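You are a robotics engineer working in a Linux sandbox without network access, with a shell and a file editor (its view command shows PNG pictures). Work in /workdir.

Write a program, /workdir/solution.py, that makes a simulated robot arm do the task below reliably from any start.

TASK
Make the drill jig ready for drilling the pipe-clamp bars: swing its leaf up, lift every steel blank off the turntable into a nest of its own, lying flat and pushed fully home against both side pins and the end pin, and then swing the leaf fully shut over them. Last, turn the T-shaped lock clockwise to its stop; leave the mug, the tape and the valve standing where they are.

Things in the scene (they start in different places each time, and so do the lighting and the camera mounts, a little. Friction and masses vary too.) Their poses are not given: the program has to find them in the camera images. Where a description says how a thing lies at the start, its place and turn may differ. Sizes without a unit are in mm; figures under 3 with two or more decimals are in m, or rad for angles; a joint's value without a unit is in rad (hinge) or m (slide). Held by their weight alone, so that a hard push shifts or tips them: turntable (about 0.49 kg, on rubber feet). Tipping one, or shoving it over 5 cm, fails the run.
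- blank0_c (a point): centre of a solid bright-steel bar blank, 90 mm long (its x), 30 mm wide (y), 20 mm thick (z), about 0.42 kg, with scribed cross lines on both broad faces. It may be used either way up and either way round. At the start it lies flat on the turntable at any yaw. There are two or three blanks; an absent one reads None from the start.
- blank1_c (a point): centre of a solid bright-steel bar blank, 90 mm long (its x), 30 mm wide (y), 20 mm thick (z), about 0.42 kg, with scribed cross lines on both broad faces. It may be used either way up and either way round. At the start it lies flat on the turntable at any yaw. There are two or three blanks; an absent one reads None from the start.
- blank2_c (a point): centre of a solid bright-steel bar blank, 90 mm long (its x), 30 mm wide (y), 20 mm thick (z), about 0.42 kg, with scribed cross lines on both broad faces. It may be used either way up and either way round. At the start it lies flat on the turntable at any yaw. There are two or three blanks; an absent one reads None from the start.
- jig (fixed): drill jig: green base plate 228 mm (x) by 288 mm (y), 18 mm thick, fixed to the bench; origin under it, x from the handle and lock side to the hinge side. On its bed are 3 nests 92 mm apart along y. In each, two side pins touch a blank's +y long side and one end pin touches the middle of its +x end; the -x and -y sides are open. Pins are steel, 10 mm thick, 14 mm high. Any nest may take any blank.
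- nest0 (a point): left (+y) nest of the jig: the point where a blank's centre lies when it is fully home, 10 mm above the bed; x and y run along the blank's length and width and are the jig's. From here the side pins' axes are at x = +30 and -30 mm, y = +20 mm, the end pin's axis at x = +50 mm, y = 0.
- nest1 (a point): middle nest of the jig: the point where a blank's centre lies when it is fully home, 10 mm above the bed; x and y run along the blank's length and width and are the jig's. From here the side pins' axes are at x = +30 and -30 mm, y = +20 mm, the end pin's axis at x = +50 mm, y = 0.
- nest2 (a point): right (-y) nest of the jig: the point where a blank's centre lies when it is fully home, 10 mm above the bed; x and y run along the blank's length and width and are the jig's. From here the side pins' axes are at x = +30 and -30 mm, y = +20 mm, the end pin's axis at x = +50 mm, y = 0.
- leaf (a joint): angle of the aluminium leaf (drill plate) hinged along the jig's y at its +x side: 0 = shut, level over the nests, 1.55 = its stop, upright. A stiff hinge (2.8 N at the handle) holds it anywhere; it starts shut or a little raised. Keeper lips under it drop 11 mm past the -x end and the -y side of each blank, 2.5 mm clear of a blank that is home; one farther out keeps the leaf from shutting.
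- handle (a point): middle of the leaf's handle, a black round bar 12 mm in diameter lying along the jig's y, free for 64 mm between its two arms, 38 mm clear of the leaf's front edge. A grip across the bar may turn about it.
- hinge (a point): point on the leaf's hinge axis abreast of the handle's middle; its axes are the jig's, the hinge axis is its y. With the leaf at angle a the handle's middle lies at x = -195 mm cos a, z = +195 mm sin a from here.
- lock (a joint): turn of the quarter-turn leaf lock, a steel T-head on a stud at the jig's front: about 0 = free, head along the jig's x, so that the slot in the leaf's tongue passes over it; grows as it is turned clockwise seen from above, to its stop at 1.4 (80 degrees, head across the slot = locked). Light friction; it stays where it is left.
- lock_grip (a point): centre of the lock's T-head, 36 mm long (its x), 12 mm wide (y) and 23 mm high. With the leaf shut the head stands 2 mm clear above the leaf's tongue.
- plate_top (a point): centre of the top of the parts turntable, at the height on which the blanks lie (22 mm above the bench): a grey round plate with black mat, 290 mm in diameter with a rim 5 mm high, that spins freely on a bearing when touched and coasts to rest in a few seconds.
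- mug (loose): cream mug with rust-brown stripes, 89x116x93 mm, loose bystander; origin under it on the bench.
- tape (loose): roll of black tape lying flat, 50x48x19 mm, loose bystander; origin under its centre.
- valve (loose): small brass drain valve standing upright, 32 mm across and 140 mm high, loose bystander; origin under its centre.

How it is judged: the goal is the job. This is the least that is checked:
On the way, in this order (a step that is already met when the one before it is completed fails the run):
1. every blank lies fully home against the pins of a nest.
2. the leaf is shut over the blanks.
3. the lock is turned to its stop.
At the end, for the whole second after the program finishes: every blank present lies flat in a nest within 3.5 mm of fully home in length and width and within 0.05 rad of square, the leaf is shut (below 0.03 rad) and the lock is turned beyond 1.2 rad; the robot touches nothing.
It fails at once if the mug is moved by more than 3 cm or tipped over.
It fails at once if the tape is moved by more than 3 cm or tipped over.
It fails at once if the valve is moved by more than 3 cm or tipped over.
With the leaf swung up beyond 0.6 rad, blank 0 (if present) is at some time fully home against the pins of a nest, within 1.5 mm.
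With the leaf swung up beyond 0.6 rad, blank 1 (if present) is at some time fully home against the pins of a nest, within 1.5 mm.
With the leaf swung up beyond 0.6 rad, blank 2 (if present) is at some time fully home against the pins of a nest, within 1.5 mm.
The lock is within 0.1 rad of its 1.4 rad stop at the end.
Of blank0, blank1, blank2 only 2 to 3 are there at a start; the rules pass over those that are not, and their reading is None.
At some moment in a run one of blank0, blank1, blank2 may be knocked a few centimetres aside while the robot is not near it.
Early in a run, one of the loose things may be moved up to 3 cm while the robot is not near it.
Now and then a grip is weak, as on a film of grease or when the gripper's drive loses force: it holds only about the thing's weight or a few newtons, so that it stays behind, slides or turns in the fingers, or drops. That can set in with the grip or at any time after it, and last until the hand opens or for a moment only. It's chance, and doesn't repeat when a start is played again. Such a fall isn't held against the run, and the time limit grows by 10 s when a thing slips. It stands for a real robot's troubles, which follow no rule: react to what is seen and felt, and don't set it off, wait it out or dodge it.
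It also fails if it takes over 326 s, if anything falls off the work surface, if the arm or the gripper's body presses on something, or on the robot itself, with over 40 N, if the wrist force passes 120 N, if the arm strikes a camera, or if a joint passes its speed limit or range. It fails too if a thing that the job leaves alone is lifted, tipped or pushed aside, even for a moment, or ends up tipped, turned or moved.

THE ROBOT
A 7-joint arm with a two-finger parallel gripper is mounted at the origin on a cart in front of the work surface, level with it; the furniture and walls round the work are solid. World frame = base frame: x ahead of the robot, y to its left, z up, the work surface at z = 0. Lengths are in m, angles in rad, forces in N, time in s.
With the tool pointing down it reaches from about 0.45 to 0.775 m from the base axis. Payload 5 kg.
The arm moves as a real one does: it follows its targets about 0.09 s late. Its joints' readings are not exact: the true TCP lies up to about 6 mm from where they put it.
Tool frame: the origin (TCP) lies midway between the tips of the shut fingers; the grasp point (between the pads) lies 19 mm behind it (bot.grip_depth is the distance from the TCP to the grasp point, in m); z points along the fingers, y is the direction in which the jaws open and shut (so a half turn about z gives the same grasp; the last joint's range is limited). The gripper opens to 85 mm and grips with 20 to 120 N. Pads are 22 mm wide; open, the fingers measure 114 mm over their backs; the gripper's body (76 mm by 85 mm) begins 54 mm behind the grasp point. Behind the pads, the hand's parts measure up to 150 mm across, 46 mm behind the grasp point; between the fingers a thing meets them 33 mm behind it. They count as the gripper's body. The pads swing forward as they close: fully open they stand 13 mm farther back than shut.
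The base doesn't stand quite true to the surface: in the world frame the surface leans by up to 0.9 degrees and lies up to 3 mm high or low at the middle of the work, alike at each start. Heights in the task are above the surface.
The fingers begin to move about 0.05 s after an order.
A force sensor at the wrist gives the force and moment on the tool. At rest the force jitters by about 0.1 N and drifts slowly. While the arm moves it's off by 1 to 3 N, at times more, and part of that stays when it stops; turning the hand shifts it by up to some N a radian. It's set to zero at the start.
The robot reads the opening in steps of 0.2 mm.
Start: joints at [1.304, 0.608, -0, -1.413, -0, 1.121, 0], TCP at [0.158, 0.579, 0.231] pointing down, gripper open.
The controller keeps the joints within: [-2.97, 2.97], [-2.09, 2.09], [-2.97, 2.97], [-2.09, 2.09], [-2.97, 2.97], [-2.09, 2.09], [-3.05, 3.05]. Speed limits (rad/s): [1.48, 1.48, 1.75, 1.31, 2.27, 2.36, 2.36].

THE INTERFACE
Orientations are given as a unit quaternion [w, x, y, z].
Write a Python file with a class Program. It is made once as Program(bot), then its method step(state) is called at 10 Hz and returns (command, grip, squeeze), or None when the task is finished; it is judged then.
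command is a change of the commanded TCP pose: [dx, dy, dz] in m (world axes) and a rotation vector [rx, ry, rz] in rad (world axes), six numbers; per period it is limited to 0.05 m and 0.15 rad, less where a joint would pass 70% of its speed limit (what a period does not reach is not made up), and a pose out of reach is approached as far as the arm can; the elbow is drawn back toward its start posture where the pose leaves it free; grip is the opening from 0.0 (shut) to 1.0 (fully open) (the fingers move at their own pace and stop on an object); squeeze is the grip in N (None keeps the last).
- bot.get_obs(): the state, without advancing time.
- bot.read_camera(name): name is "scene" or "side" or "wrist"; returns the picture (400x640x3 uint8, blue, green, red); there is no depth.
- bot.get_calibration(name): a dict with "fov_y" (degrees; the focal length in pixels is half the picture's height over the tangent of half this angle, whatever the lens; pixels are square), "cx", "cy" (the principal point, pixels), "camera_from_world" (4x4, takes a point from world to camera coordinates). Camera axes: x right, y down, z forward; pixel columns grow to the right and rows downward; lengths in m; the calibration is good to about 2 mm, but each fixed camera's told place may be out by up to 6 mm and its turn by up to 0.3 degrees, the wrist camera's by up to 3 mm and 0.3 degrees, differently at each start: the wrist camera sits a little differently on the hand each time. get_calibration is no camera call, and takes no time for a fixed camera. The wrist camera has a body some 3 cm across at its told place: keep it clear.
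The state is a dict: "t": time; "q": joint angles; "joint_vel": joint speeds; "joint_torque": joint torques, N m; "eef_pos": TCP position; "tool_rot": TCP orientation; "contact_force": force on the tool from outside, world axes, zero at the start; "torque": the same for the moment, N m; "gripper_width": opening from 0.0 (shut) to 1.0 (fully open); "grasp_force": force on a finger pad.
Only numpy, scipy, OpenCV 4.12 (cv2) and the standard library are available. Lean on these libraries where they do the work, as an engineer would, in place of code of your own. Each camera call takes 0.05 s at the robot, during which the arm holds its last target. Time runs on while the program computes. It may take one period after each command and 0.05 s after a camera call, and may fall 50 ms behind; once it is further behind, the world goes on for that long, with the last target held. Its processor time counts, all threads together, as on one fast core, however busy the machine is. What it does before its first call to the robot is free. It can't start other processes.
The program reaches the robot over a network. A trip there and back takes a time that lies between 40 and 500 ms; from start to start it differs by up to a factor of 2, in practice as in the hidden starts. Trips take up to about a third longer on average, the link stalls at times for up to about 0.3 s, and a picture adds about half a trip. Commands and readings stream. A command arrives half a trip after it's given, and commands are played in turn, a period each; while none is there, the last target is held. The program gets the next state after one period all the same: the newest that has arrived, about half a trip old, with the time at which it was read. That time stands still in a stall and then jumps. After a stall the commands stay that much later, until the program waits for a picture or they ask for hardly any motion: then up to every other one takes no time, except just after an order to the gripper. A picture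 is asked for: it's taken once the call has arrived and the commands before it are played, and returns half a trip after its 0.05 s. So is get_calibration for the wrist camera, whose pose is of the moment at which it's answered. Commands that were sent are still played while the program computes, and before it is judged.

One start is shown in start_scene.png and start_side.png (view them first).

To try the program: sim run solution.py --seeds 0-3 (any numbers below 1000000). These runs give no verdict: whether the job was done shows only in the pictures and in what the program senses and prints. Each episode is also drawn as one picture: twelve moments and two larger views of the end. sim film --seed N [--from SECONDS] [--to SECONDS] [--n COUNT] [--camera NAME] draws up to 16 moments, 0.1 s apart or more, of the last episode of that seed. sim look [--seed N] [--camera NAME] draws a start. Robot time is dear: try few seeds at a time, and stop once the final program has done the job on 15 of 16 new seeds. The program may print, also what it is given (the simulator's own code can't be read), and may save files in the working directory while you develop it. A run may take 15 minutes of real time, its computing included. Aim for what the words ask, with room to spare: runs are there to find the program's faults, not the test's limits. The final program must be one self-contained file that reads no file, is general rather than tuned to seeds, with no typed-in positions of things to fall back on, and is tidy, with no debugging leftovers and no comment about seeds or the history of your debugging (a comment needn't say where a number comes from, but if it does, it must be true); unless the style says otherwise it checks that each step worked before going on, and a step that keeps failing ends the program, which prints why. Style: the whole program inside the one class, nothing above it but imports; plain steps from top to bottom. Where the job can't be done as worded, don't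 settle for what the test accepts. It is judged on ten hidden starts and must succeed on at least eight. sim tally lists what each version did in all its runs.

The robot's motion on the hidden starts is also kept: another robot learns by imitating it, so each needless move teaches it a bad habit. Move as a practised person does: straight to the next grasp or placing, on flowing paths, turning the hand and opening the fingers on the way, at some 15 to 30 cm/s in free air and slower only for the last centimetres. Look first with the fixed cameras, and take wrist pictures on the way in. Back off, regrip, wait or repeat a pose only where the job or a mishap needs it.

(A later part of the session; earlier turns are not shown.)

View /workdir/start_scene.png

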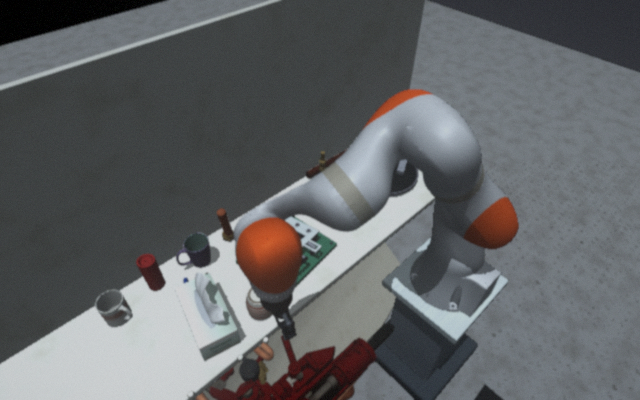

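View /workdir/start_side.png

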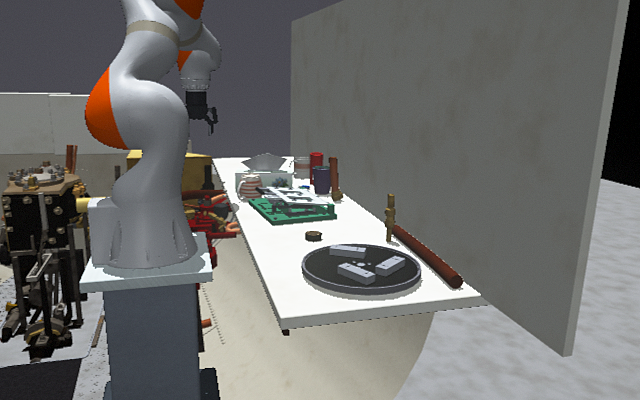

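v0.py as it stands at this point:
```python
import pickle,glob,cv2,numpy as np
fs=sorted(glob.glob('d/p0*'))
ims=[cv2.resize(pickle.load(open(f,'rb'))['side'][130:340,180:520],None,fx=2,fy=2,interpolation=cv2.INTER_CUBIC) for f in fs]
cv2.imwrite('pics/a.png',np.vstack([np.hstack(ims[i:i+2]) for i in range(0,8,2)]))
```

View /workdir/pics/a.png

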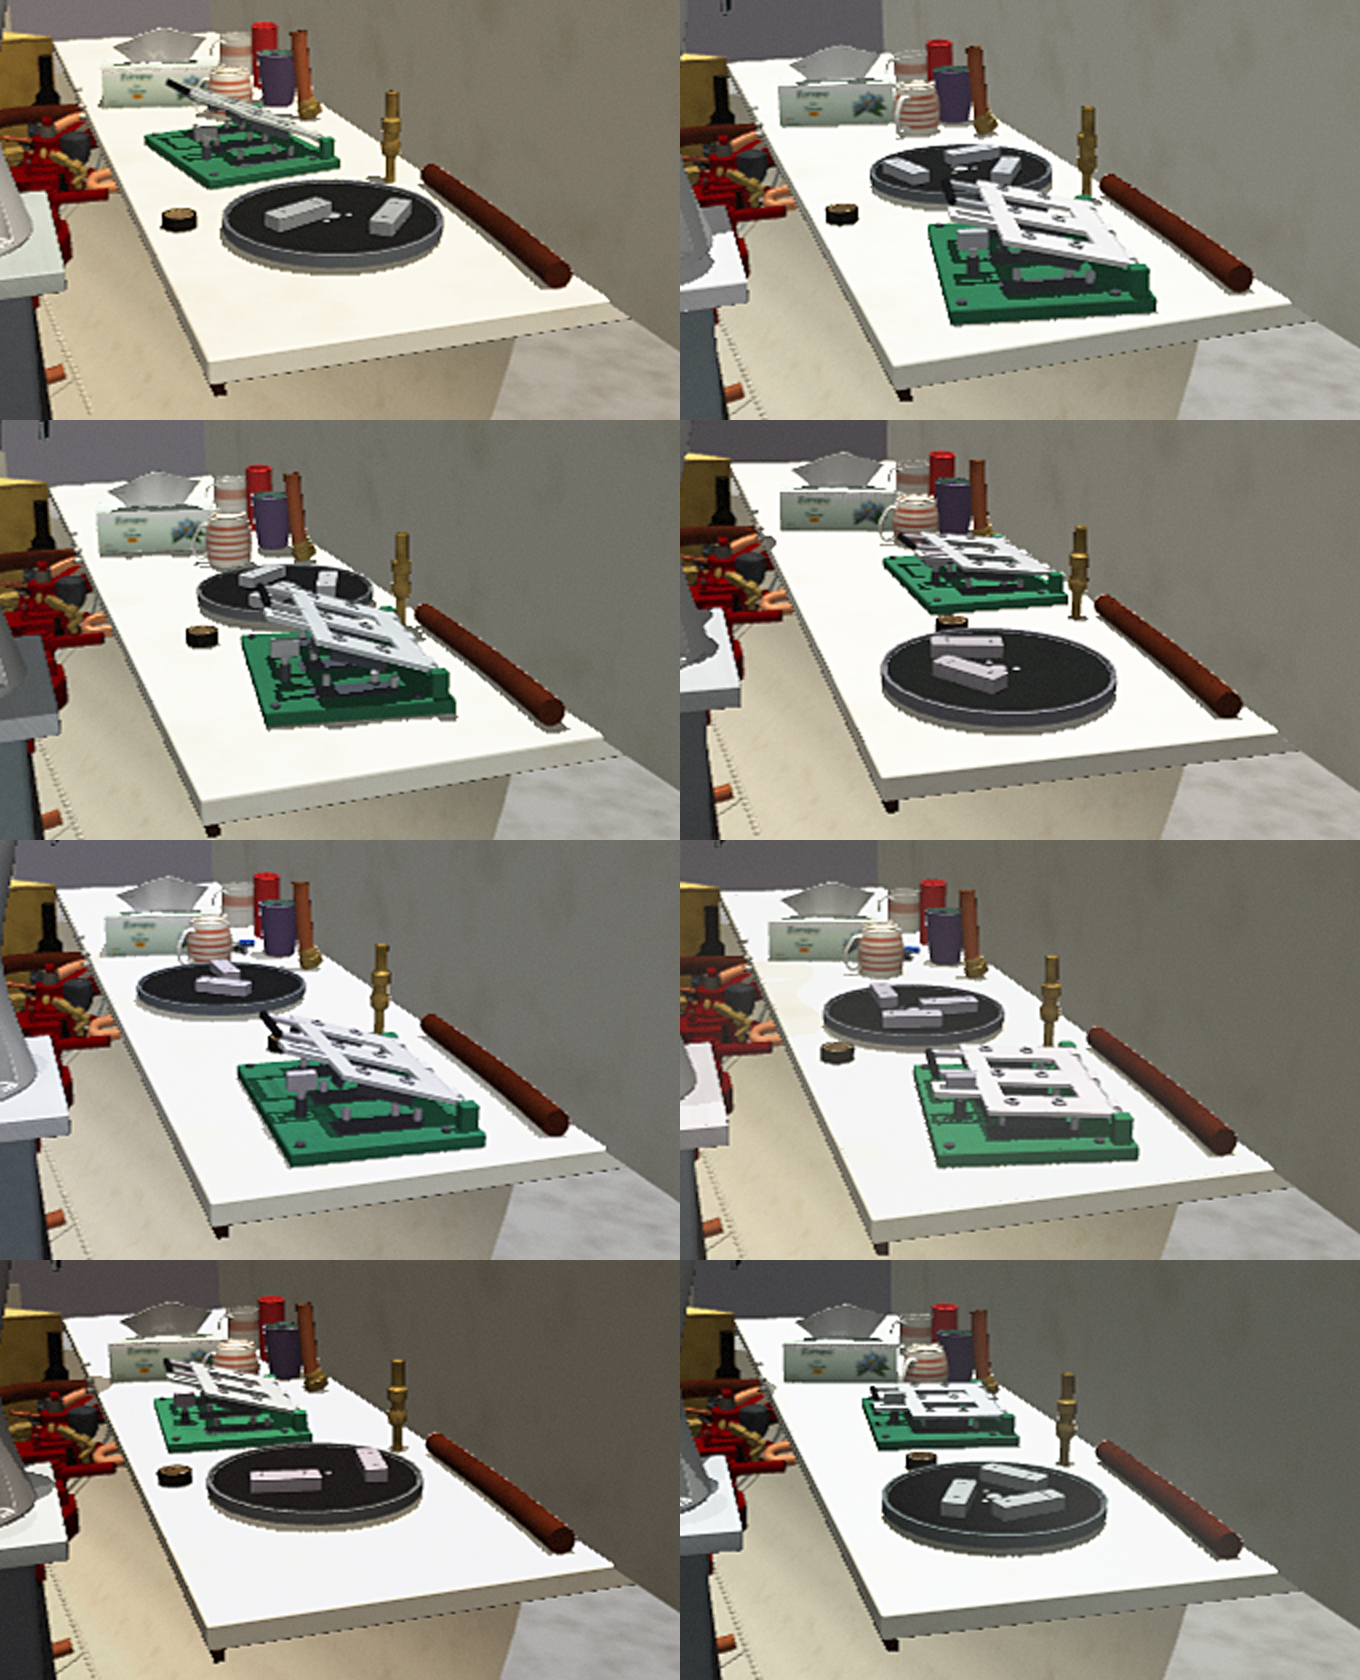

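```bash
cd /workdir; cat > lib.py <<'E'
import pickle,glob,cv2,numpy as np
np.set_printoptions(precision=4,suppress=True,linewidth=160)
def K(c):
    f=200/np.tan(np.radians(c['fov_y'])/2); return f,c['cx'],c['cy']
def proj(c,P):
    f,cx,cy=K(c);T=np.array(c['camera_from_world']);p=P@T[:3,:3].T+T[:3,3]
    return np.stack([f*p[...,0]/p[...,2]+cx,f*p[...,1]/p[...,2]+cy],-1)
def ortho(im,c,x0,x1,y0,y1,z,res):
    X,Y=np.meshgrid(np.arange(x1,x0,-res),np.arange(y1,y0,-res),indexing='ij')
    uv=proj(c,np.stack([X,Y,np.full_like(X,z)],-1)).astype(np.float32)
    return cv2.remap(im,uv[...,0],uv[...,1],cv2.INTER_CUBIC)
E
cat > v0.py <<'E'
from lib import *
fs=sorted(glob.glob('d/p0*'))
ims=[]
for f in fs:
    d=pickle.load(open(f,'rb'))
    o=ortho(d['side'],d['side_cal'],0.3,0.9,-0.65,0.65,0.02,0.002)
    for x in np.arange(0.3,0.9,0.1): cv2.line(o,(0,int((0.9-x)/.002)),(10,int((0.9-x)/.002)),(0,0,255))
    for y in np.arange(-.6,0.65,0.1): cv2.line(o,(int((.65-y)/.002),290),(int((.65-y)/.002),300),(0,0,255))
    ims.append(o)
cv2.imwrite('pics/a.png',np.vstack([np.hstack(ims[i:i+2]) for i in range(0,8,2)]))
E
python3 v0.py
```

View /workdir/pics/a.png

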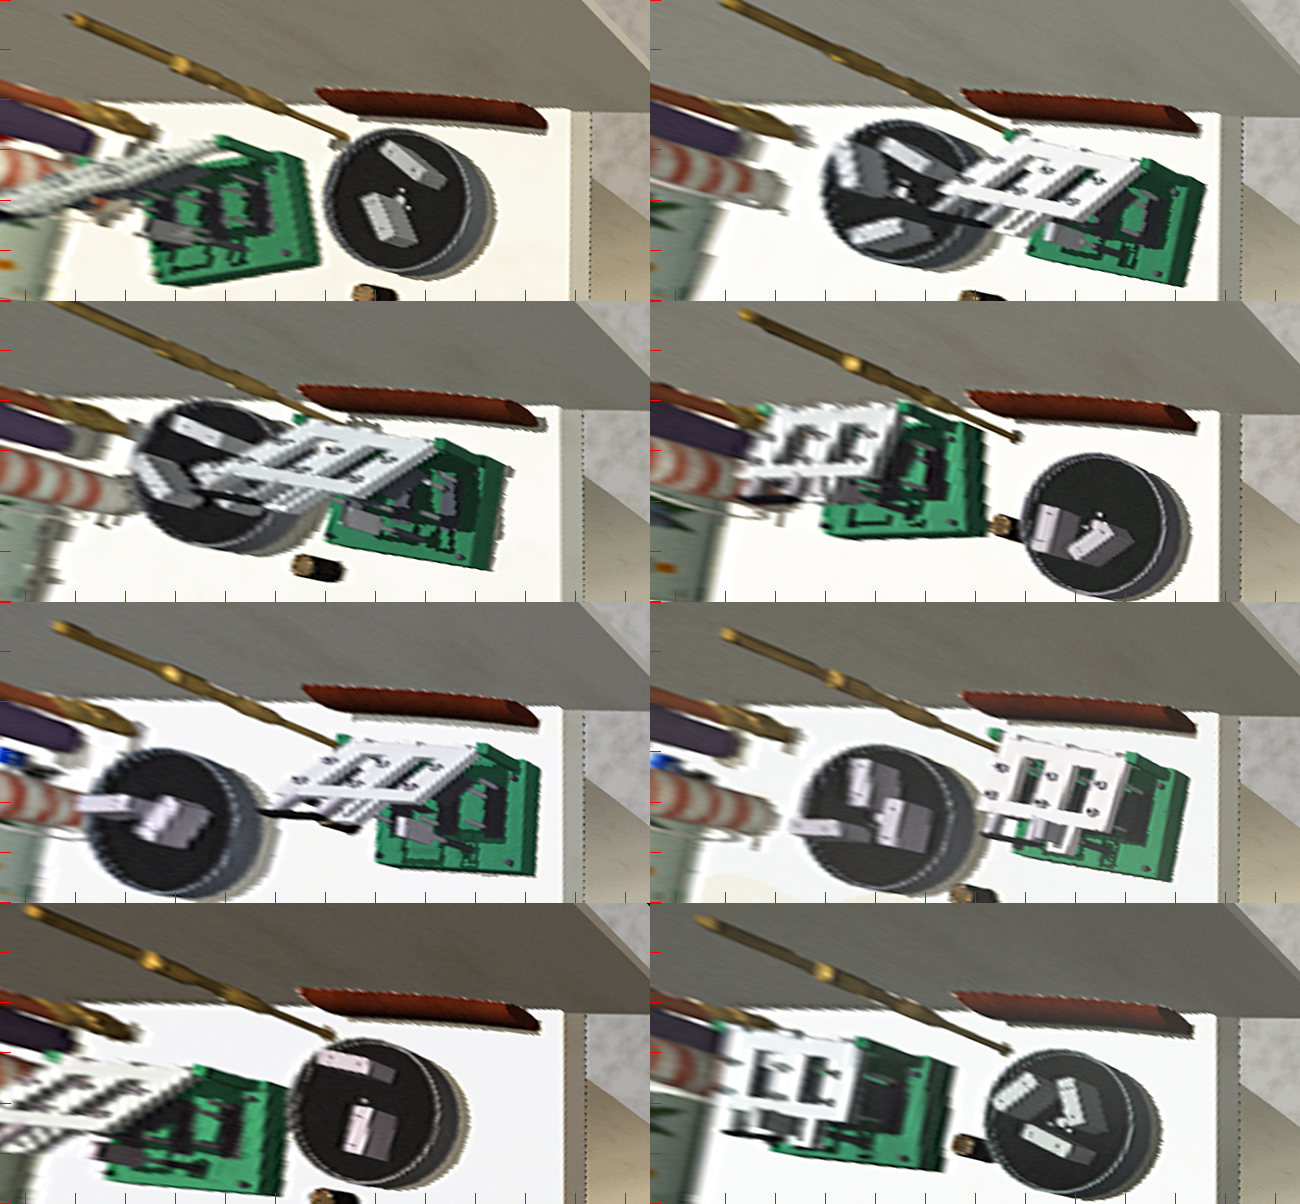

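```bash
cd /workdir; cat > probe1.py <<'E'
import numpy as np, cv2, pickle, time, os
from scipy.spatial.transform import Rotation as R
class Program:
    def __init__(s, bot):
        s.bot=bot; s.st=bot.get_obs(); s.p=np.array(s.st['eef_pos']); s.r=R.from_quat(s.st['tool_rot'],scalar_first=True)
        s.g=1.0; s.log=[]; s.pics=[]; s.gen=s.run()
    def step(s,st):
        s.st=st; s.log.append((st,s.p.copy(),s.r.as_quat()))
        return next(s.gen,None)
    def down(s,yaw,tilt=0): return R.from_euler('z',yaw)*R.from_euler('y',tilt)*R.from_euler('x',np.pi)
    def move(s,p,r,v=0.25):
        p=np.array(p);p0,r0=s.p,s.r; w=(r*r0.inv()).as_rotvec()
        n=int(max(np.linalg.norm(p-p0)/v,np.linalg.norm(w)/0.9)*15)+3
        for i in range(1,n+1):
            u=i/n;u=u*u*(3-2*u); pp=p0+u*(p-p0); rr=R.from_rotvec(w*u)*r0
            c=np.r_[pp-s.p,(rr*s.r.inv()).as_rotvec()]; s.p,s.r=pp,rr
            yield c,s.g,40
        for i in range(4): yield np.zeros(6),s.g,40
    def pic(s,n='wrist'):
        im=s.bot.read_camera(n); c=s.bot.get_calibration(n); s.pics.append((n,im,c,s.st))
    def run(s):
        s.pic('side'); s.pic('wrist')
        im,c=s.pics[0][1:3]
        h=cv2.cvtColor(im,cv2.COLOR_BGR2HSV); m=cv2.inRange(h,(65,120,40),(90,255,255))
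        v,u=np.nonzero(m); f=200/np.tan(np.radians(c['fov_y'])/2); T=np.linalg.inv(c['camera_from_world'])
        d=np.c_[(u-c['cx'])/f,(v-c['cy'])/f,np.ones(len(u))]@T[:3,:3].T; P=T[:3,3]+d*((0.018-T[2,3])/d[:,2])[:,None]
        j=np.median(P,0)+[0.02,0.06,0]; print(j)
        yield from s.move([0.42,0.35,0.33],s.down(0.9))
        s.pic()
        for dx,dy,z,yaw,t in [(0,0,.33,0,0),(0,0,.25,1.57,0),(-0.05,0,.16,1.57,0),(-0.03,-0.1,.2,1.0,0),(0,0.1,.2,0,0),(0,-0.1,.2,0,0),(-0.05,0,.25,-1.57,0),(-0.05,0,.16,-1.57,0),(-0.08,0,.25,0,-0.5)]:
            yield from s.move([j[0]+dx,j[1]+dy,z],s.down(yaw,t)); s.pic()
        s.pic('scene'); s.pic('side')
        y=-0.25 if j[1]>0 else 0.2
        for z,yaw in [(.3,0),(.2,0.7)]:
            yield from s.move([0.48,y,z],s.down(yaw)); s.pic()
        s.pic('scene')
        s.g=0; yield from s.move(s.p,s.r); yield from s.move(s.p,s.r); s.pic()
        pickle.dump((s.pics,s.log),open('/workdir/d/p1_%d.pkl'%(j[1]*1000),'wb'))
E
sim run probe1.py --seeds 0-1; ls d
```

```text
seed 0: ran (38.01 s)
  peaks (forces smoothed over 0.04 s; joint_speed as a share of its limit): {'wrist_N': 4.05, 'joint_speed': 0.55}
  printed:
    [ 0.44528323 -0.30414704  0.018     ]
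seed 1: ran (34.64 s)
  peaks (forces smoothed over 0.04 s; joint_speed as a share of its limit): {'wrist_N': 3.82, 'joint_speed': 0.43}
  printed:
    [0.45988639 0.20537411 0.018     ]
seed 0 drawn, picture: /workdir/pics/film_10_0.png
seed 1 drawn, picture: /workdir/pics/film_10_1.png
2 run
p0_1799221711301_935.pkl
p0_1799221711320_932.pkl
p0_1799221711422_933.pkl
p0_1799221711806_934.pkl
p0_1799221717781_970.pkl
p0_1799221717784_964.pkl
p0_1799221717948_967.pkl
p0_1799221718658_973.pkl
p1_-304.pkl
p1_205.pkl
```

```bash
cd /workdir; cat > v1.py <<'E'
from lib import *
for k,f in enumerate(['d/p1_-304.pkl','d/p1_205.pkl']):
    pics,log=pickle.load(open(f,'rb'))
    ims=[p[1] for p in pics[3:18]]
    cv2.imwrite('pics/a%d.png'%k,np.vstack([np.hstack(ims[i:i+3]) for i in range(0,15,3)]))
    for p in pics[2:]: print(p[0],p[3]['t'],p[3]['eef_pos'],p[3]['q'],p[3]['contact_force'])
    print(np.array([np.r_[s['t'],s['eef_pos'],p,s['contact_force']] for s,p,r in log[:45]]))
E
python3 v1.py
```

View /workdir/pics/a0.png

View /workdir/pics/a1.png

```text
wrist 3.0583 [0.42 0.35 0.33] [ 0.7849  0.404  -0.124  -1.4662  0.0509  1.2745 -0.2441] [ 0.1389 -0.1779 -0.2828]
wrist 7.8833 [ 0.4453 -0.3042  0.33  ] [-0.3975  0.3954 -0.2745 -1.4905  0.1095  1.2708 -0.6842] [ 0.8574 -0.659  -0.1621]
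wrist 11.3667 [ 0.4453 -0.3041  0.25  ] [-0.6601  0.4593  0.0821 -1.5998 -0.0411  1.0841 -2.1372] [-0.809   0.0231 -0.2422]
wrist 12.875 [ 0.3953 -0.3041  0.16  ] [-0.6884  0.5031  0.0417 -1.8044 -0.0271  0.8347 -2.2036] [-0.3441  0.4645  0.0134]
wrist 14.6583 [ 0.4153 -0.4042  0.2   ] [-0.7152  0.6017 -0.0821 -1.5147  0.0543  1.0273 -1.8111] [-0.094  -0.1329 -0.1546]
wrist 17.15 [ 0.4453 -0.2041  0.2   ] [-0.306   0.4273 -0.1561 -1.8021  0.0812  0.9184 -0.4976] [ 0.4552 -1.3491 -0.1549]
wrist 19.2333 [ 0.4453 -0.4042  0.2   ] [-0.6705  0.6476 -0.101  -1.4375  0.0698  1.0599 -0.7853] [ 0.764  -0.3794  0.1052]
wrist 22.7333 [ 0.3953 -0.3041  0.25  ] [-0.475   0.3813 -0.229  -1.7255  0.0978  1.0459  0.8328] [-0.2383 -1.3324 -0.2192]
wrist 24.0583 [ 0.3953 -0.3041  0.16  ] [-0.5468  0.5065 -0.1399 -1.8043  0.0912  0.8371  0.8395] [-0.2442 -1.5479 -0.4739]
wrist 28.0083 [ 0.3681 -0.3074  0.2516] [-1.2906  0.1952  0.3883 -2.0904  0.554   0.6334 -1.3327] [ 0.1925 -0.9562  0.3171]
scene 28.0083 [ 0.3681 -0.3074  0.2516] [-1.2906  0.1952  0.3883 -2.0904  0.554   0.6334 -1.3327] [ 0.1925 -0.9562  0.3171]
side 28.0083 [ 0.3681 -0.3074  0.2516] [-1.2906  0.1952  0.3883 -2.0904  0.554   0.6334 -1.3327] [ 0.1925 -0.9562  0.3171]
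wrist 32.6083 [0.4954 0.1839 0.31  ] [ 0.0555  0.4049  0.3906 -1.5463 -0.1418  1.2301  0.4662] [ 0.5582 -0.9971 -0.158 ]
wrist 34.7417 [0.4954 0.1838 0.2101] [ 0.1379  0.5109  0.2885 -1.6573 -0.1565  1.0148 -0.2232] [0.3257 0.1187 0.6395]
scene 34.7417 [0.4954 0.1838 0.2101] [ 0.1379  0.5109  0.2885 -1.6573 -0.1565  1.0148 -0.2232] [0.3257 0.1187 0.6395]
wrist 36.5083 [0.4954 0.1839 0.2101] [ 0.2243  0.5011  0.1714 -1.6573 -0.0893  1.0093 -0.276 ] [ 0.2468 -0.3122  0.3877]
[[ 0.      0.1582  0.5788  0.2313  0.1582  0.5788  0.2313  0.      0.      0.    ]
 [ 0.3583  0.1582  0.5788  0.2313  0.1595  0.5776  0.2318  0.0364 -0.4799  0.02  ]
 [ 0.4583  0.1586  0.5784  0.2315  0.1633  0.5743  0.2333 -0.373  -0.1291 -0.1266]
 [ 0.5583  0.1605  0.5766  0.2322  0.1694  0.5689  0.2356 -1.0227  0.6464 -0.5341]
 [ 0.6583  0.1649  0.5728  0.2338  0.1776  0.5618  0.2386 -0.7979  0.699  -0.0018]
 [ 0.7167  0.1684  0.5698  0.2352  0.1875  0.5531  0.2424 -1.1197  0.5482 -0.5486]
 [ 0.8667  0.1808  0.559   0.2399  0.1991  0.543   0.2467 -0.5522 -0.0871 -0.7322]
 [ 0.9667  0.1913  0.5499  0.2438  0.212   0.5317  0.2516 -0.997  -0.2049 -0.754 ]
 [ 1.0667  0.2033  0.5394  0.2483  0.2261  0.5195  0.2569 -0.3849  1.1543 -0.0846]
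 [ 1.1667  0.2166  0.5279  0.2533  0.241   0.5064  0.2625  0.0068  0.3437 -0.709 ]
 [ 1.2667  0.2309  0.5154  0.2587  0.2567  0.4927  0.2684 -0.3794  0.531  -0.339 ]
 [ 1.3667  0.2461  0.5021  0.2644  0.2728  0.4786  0.2745 -0.3779  1.876  -0.7729]
 [ 1.4667  0.2619  0.4884  0.2704  0.2891  0.4644  0.2807  0.0106  0.2868 -0.3096]
 [ 1.5583  0.2767  0.4755  0.276   0.3054  0.4501  0.2868 -0.7977  0.5604 -0.1008]
 [ 1.6667  0.2944  0.46    0.2826  0.3215  0.4361  0.2929  0.4458 -0.101  -0.0728]
 [ 1.7667  0.3106  0.4458  0.2887  0.3372  0.4224  0.2988 -0.0766  1.1544 -0.8382]
 [ 1.8667  0.3265  0.4319  0.2947  0.3521  0.4093  0.3044  0.5426  0.1418 -0.2338]
 [ 1.9583  0.3407  0.4195  0.3001  0.3662  0.397   0.3097  0.8335 -0.6796 -0.2749]
 [ 2.0667  0.3566  0.4056  0.3061  0.3791  0.3857  0.3146  0.3203 -0.6059 -0.6273]
 [ 2.1667  0.3703  0.3936  0.3112  0.3906  0.3756  0.3189 -0.1883  0.0731 -0.4405]
 [ 2.2583  0.3817  0.3836  0.3156  0.4006  0.3669  0.3227  0.5892  0.2173  0.3338]
 [ 2.3667  0.3937  0.3731  0.3201  0.4088  0.3598  0.3258 -0.2579 -0.0697 -0.6361]
 [ 2.4583  0.4024  0.3655  0.3233  0.4148  0.3545  0.3281  0.4715 -0.0768 -0.3787]
 [ 2.5583  0.41    0.3588  0.3262  0.4187  0.3512  0.3295  0.5259 -0.1808  0.351 ]
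 [ 2.6667  0.4159  0.3536  0.3285  0.42    0.35    0.33    0.2802 -0.0599 -0.254 ]
 [ 2.7667  0.419   0.3509  0.3296  0.42    0.35    0.33    0.7923  0.3606 -0.4492]
 [ 2.8583  0.4199  0.3501  0.33    0.42    0.35    0.33    0.1679 -0.2095  0.0663]
 [ 2.9667  0.42    0.35    0.33    0.42    0.35    0.33    0.0581  0.0333  0.1806]
 [ 3.0583  0.42    0.35    0.33    0.42    0.35    0.33    0.1389 -0.1779 -0.2828]
 [ 3.3833  0.42    0.3499  0.33    0.42    0.3489  0.33    0.1642  0.2145 -0.3917]
 [ 3.475   0.42    0.3491  0.33    0.4202  0.3457  0.33    0.0593  0.7463 -0.0305]
 [ 3.5833  0.4201  0.3461  0.33    0.4204  0.3405  0.33    0.1298  0.4579 -0.136 ]
 [ 3.675   0.4203  0.3418  0.33    0.4206  0.3333  0.33   -0.2474  0.8019 -0.2257]
 [ 3.7833  0.4206  0.3345  0.33    0.421   0.3244  0.33    0.1945  0.0649  0.2279]
 [ 3.875   0.4209  0.3267  0.33    0.4214  0.3138  0.33    0.6035  0.7496 -0.1128]
 [ 3.975   0.4213  0.3165  0.33    0.4219  0.3015  0.33    0.188   0.3138 -0.2363]
 [ 4.0833  0.4218  0.3037  0.33    0.4224  0.2878  0.33    0.454  -0.2942 -0.109 ]
 [ 4.175   0.4223  0.2917  0.33    0.423   0.2728  0.33    0.0923 -0.3985 -0.1309]
 [ 4.275   0.4229  0.2779  0.33    0.4236  0.2564  0.33    0.4088  0.4869  0.4007]
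 [ 4.375   0.4235  0.2621  0.33    0.4243  0.2389  0.33   -0.3054  1.1249  0.0648]
 [ 4.475   0.4242  0.245   0.33    0.425   0.2203  0.33    0.5428  1.1753 -0.7959]
 [ 4.5833  0.425   0.2252  0.33    0.4258  0.2008  0.33    0.5358  0.0959 -0.2856]
 [ 4.675   0.4257  0.2076  0.33    0.4266  0.1804  0.33    0.2416 -0.4394 -0.2389]
 [ 4.7833  0.4265  0.1858  0.33    0.4274  0.1593  0.33   -0.2627 -0.2708 -0.5073]
 [ 4.875   0.4273  0.1666  0.33    0.4282  0.1375  0.33    0.3194 -0.4037 -0.2849]]
wrist 3.075 [0.42 0.35 0.33] [ 0.784   0.404  -0.1229 -1.4662  0.0504  1.2745 -0.2438] [-0.4322  0.2428  0.0093]
wrist 5.475 [0.4599 0.2054 0.33  ] [ 0.5832  0.3094 -0.2062 -1.601   0.066   1.238   0.365 ] [-0.7776  0.6477  0.024 ]
wrist 8.975 [0.4599 0.2054 0.25  ] [ 0.3528  0.3849  0.0854 -1.7107 -0.037   1.0476 -1.1194] [-0.1244  0.4306  0.0585]
wrist 10.4833 [0.4099 0.2054 0.16  ] [ 0.4136  0.4308  0.0621 -1.9243 -0.0366  0.7876 -1.0741] [0.2584 0.2373 0.1413]
wrist 12.25 [0.4299 0.1054 0.2   ] [ 0.316   0.3326 -0.0897 -1.9394  0.0383  0.8712 -0.7935] [0.2361 0.0957 0.053 ]
wrist 14.75 [0.4599 0.3054 0.2   ] [ 0.689   0.549  -0.1423 -1.6072  0.0885  0.9918  0.5189] [-0.4959  0.0348 -0.1599]
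wrist 16.8417 [0.4599 0.1054 0.2   ] [ 0.3274  0.3907 -0.1256 -1.8555  0.061   0.899   0.1731] [-0.826   0.2754  0.069 ]
wrist 20.3583 [0.4099 0.2054 0.25  ] [ 0.6372  0.2948 -0.206  -1.843   0.0702  1.0108  1.9726] [-1.1167  1.0718 -0.3945]
wrist 21.7667 [0.4099 0.2054 0.16  ] [ 0.5911  0.4342 -0.1549 -1.9243  0.0915  0.7897  1.9558] [-0.6526  1.1559  0.3418]
wrist 25.35 [0.416  0.2357 0.2698] [ 0.7353  0.1243 -0.0149 -2.0934 -0.5629  0.6537  1.1346] [-0.6084 -0.0365 -0.2491]
scene 25.35 [0.416  0.2357 0.2698] [ 0.7353  0.1243 -0.0149 -2.0934 -0.5629  0.6537  1.1346] [-0.6084 -0.0365 -0.2491]
side 25.35 [0.416  0.2357 0.2698] [ 0.7353  0.1243 -0.0149 -2.0934 -0.5629  0.6537  1.1346] [-0.6084 -0.0365 -0.2491]
wrist 29.3 [ 0.5177 -0.2184  0.3207] [-0.2221  0.4585 -0.224  -1.4199  0.0609  1.2832 -0.4415] [-0.4346  0.4874 -0.2323]
wrist 31.4 [ 0.5177 -0.2184  0.2208] [-0.3673  0.5288 -0.0166 -1.5736 -0.0342  1.0225 -1.0639] [-0.4754 -0.0015  0.0632]
scene 31.4 [ 0.5177 -0.2184  0.2208] [-0.3673  0.5288 -0.0166 -1.5736 -0.0342  1.0225 -1.0639] [-0.4754 -0.0015  0.0632]
wrist 33.125 [ 0.5177 -0.2184  0.2208] [-0.3667  0.5288 -0.0175 -1.5736 -0.0336  1.0225 -1.0643] [-0.6765  0.1258  0.2206]
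[[ 0.      0.1582  0.5788  0.2313  0.1582  0.5788  0.2313  0.      0.      0.    ]
 [ 0.3833  0.1582  0.5787  0.2313  0.1595  0.5776  0.2318 -0.2309  0.297  -0.3273]
 [ 0.475   0.159   0.5781  0.2316  0.1633  0.5743  0.2333 -0.4108  0.8391 -0.086 ]
 [ 0.5833  0.162   0.5753  0.2328  0.1694  0.5689  0.2356 -0.4219  1.3547 -0.2442]
 [ 0.675   0.1668  0.5712  0.2346  0.1776  0.5618  0.2386 -0.8675  0.8255 -0.6424]
 [ 0.7833  0.1748  0.5642  0.2376  0.1875  0.5531  0.2424 -0.5553  0.9249 -0.69  ]
 [ 0.8833  0.1841  0.5561  0.2411  0.1991  0.543   0.2467 -0.7726  0.7948 -0.4681]
 [ 0.9833  0.1951  0.5466  0.2452  0.212   0.5317  0.2516 -0.195   0.345  -0.103 ]
 [ 1.0833  0.2076  0.5357  0.2499  0.2261  0.5195  0.2569 -0.9436  0.6134  0.2561]
 [ 1.1833  0.2212  0.5238  0.2551  0.241   0.5064  0.2625 -1.1826  0.4238 -0.4443]
 [ 1.2833  0.2359  0.511   0.2606  0.2567  0.4927  0.2684 -0.0337  0.7721  0.2495]
 [ 1.375   0.25    0.4987  0.2659  0.2728  0.4786  0.2745  0.3032  0.8587  0.3107]
 [ 1.4667  0.2646  0.486   0.2714  0.2891  0.4644  0.2807  0.4495  0.8703 -0.8147]
 [ 1.5833  0.2833  0.4697  0.2785  0.3054  0.4501  0.2868  0.6254  0.0833 -0.4152]
 [ 1.6833  0.2985  0.4563  0.2842  0.3215  0.436   0.2929 -0.7066  0.2662 -0.1808]
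 [ 1.7833  0.3146  0.4423  0.2902  0.3372  0.4224  0.2988 -0.7064  0.4865  0.3533]
 [ 1.8833  0.3305  0.4285  0.2962  0.3521  0.4093  0.3044 -0.4394  0.6608  1.1099]
 [ 1.9833  0.3457  0.4151  0.302   0.3662  0.397   0.3097 -0.2426 -0.1475  0.4026]
 [ 2.0833  0.3601  0.4025  0.3074  0.3791  0.3857  0.3146  0.8439  0.8737 -0.0688]
 [ 2.1833  0.3735  0.3908  0.3125  0.3906  0.3756  0.3189  0.6449  0.4931 -0.3083]
 [ 2.2833  0.3856  0.3802  0.317   0.4006  0.3669  0.3227  0.8589  0.1719  0.7207]
 [ 2.3833  0.3963  0.3708  0.321   0.4087  0.3598  0.3258  0.4898  0.2506  0.2774]
 [ 2.4833  0.4052  0.363   0.3244  0.4148  0.3545  0.3281  0.5702  0.0123 -0.2268]
 [ 2.575   0.4116  0.3573  0.3268  0.4187  0.3512  0.3295  0.271   0.5389 -0.1161]
 [ 2.6833  0.4169  0.3527  0.3288  0.42    0.35    0.33    0.5942 -0.7558  0.4156]
 [ 2.7833  0.4194  0.3506  0.3297  0.42    0.35    0.33    0.1745  0.1971  0.509 ]
 [ 2.8833  0.42    0.35    0.33    0.42    0.35    0.33   -0.4774  0.3029  0.0456]
 [ 2.9833  0.42    0.35    0.33    0.42    0.35    0.33   -0.465   0.3995 -0.1274]
 [ 3.075   0.42    0.35    0.33    0.42    0.35    0.33   -0.4322  0.2428  0.0093]
 [ 3.3833  0.42    0.3499  0.33    0.4204  0.3487  0.33   -0.4354  0.5027 -0.2565]
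 [ 3.4833  0.4203  0.349   0.33    0.4214  0.345   0.33   -0.0208  1.1092 -0.1275]
 [ 3.5833  0.4211  0.3459  0.33    0.423   0.3393  0.33   -0.6454  0.832  -0.8144]
 [ 3.6833  0.4225  0.3407  0.33    0.425   0.3317  0.33   -0.4764  0.7416 -0.9233]
 [ 3.775   0.4243  0.3343  0.33    0.4275  0.3227  0.33   -0.1584  0.9606 -0.1085]
 [ 3.8833  0.4269  0.3253  0.33    0.4303  0.3125  0.33   -0.2968  0.1523 -0.0565]
 [ 3.975   0.4292  0.3169  0.33    0.4334  0.3014  0.33   -1.2471  0.7501 -1.0782]
 [ 4.075   0.4321  0.3062  0.33    0.4366  0.2897  0.33   -0.4586  0.8804 -0.3574]
 [ 4.1833  0.4356  0.2938  0.33    0.4399  0.2777  0.33   -0.4996 -0.1218 -0.0397]
 [ 4.2833  0.4388  0.2819  0.33    0.4433  0.2657  0.33   -0.4295  0.5569 -0.4569]
 [ 4.3833  0.4421  0.2699  0.33    0.4465  0.254   0.33   -0.3373  0.6567  0.5476]
 [ 4.4833  0.4454  0.2581  0.33    0.4495  0.2429  0.33   -0.3175  0.3209  0.2936]
 [ 4.5833  0.4485  0.2468  0.33    0.4524  0.2327  0.33   -0.3051 -0.5158  0.7538]
 [ 4.6833  0.4514  0.2363  0.33    0.4549  0.2236  0.33   -0.0911 -0.5243 -0.3785]
 [ 4.7833  0.454   0.2269  0.33    0.4569  0.2161  0.33   -0.3236 -0.4895 -0.4458]
 [ 4.8833  0.4562  0.2188  0.33    0.4585  0.2103  0.33   -0.4304 -0.564  -0.0157]]
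```

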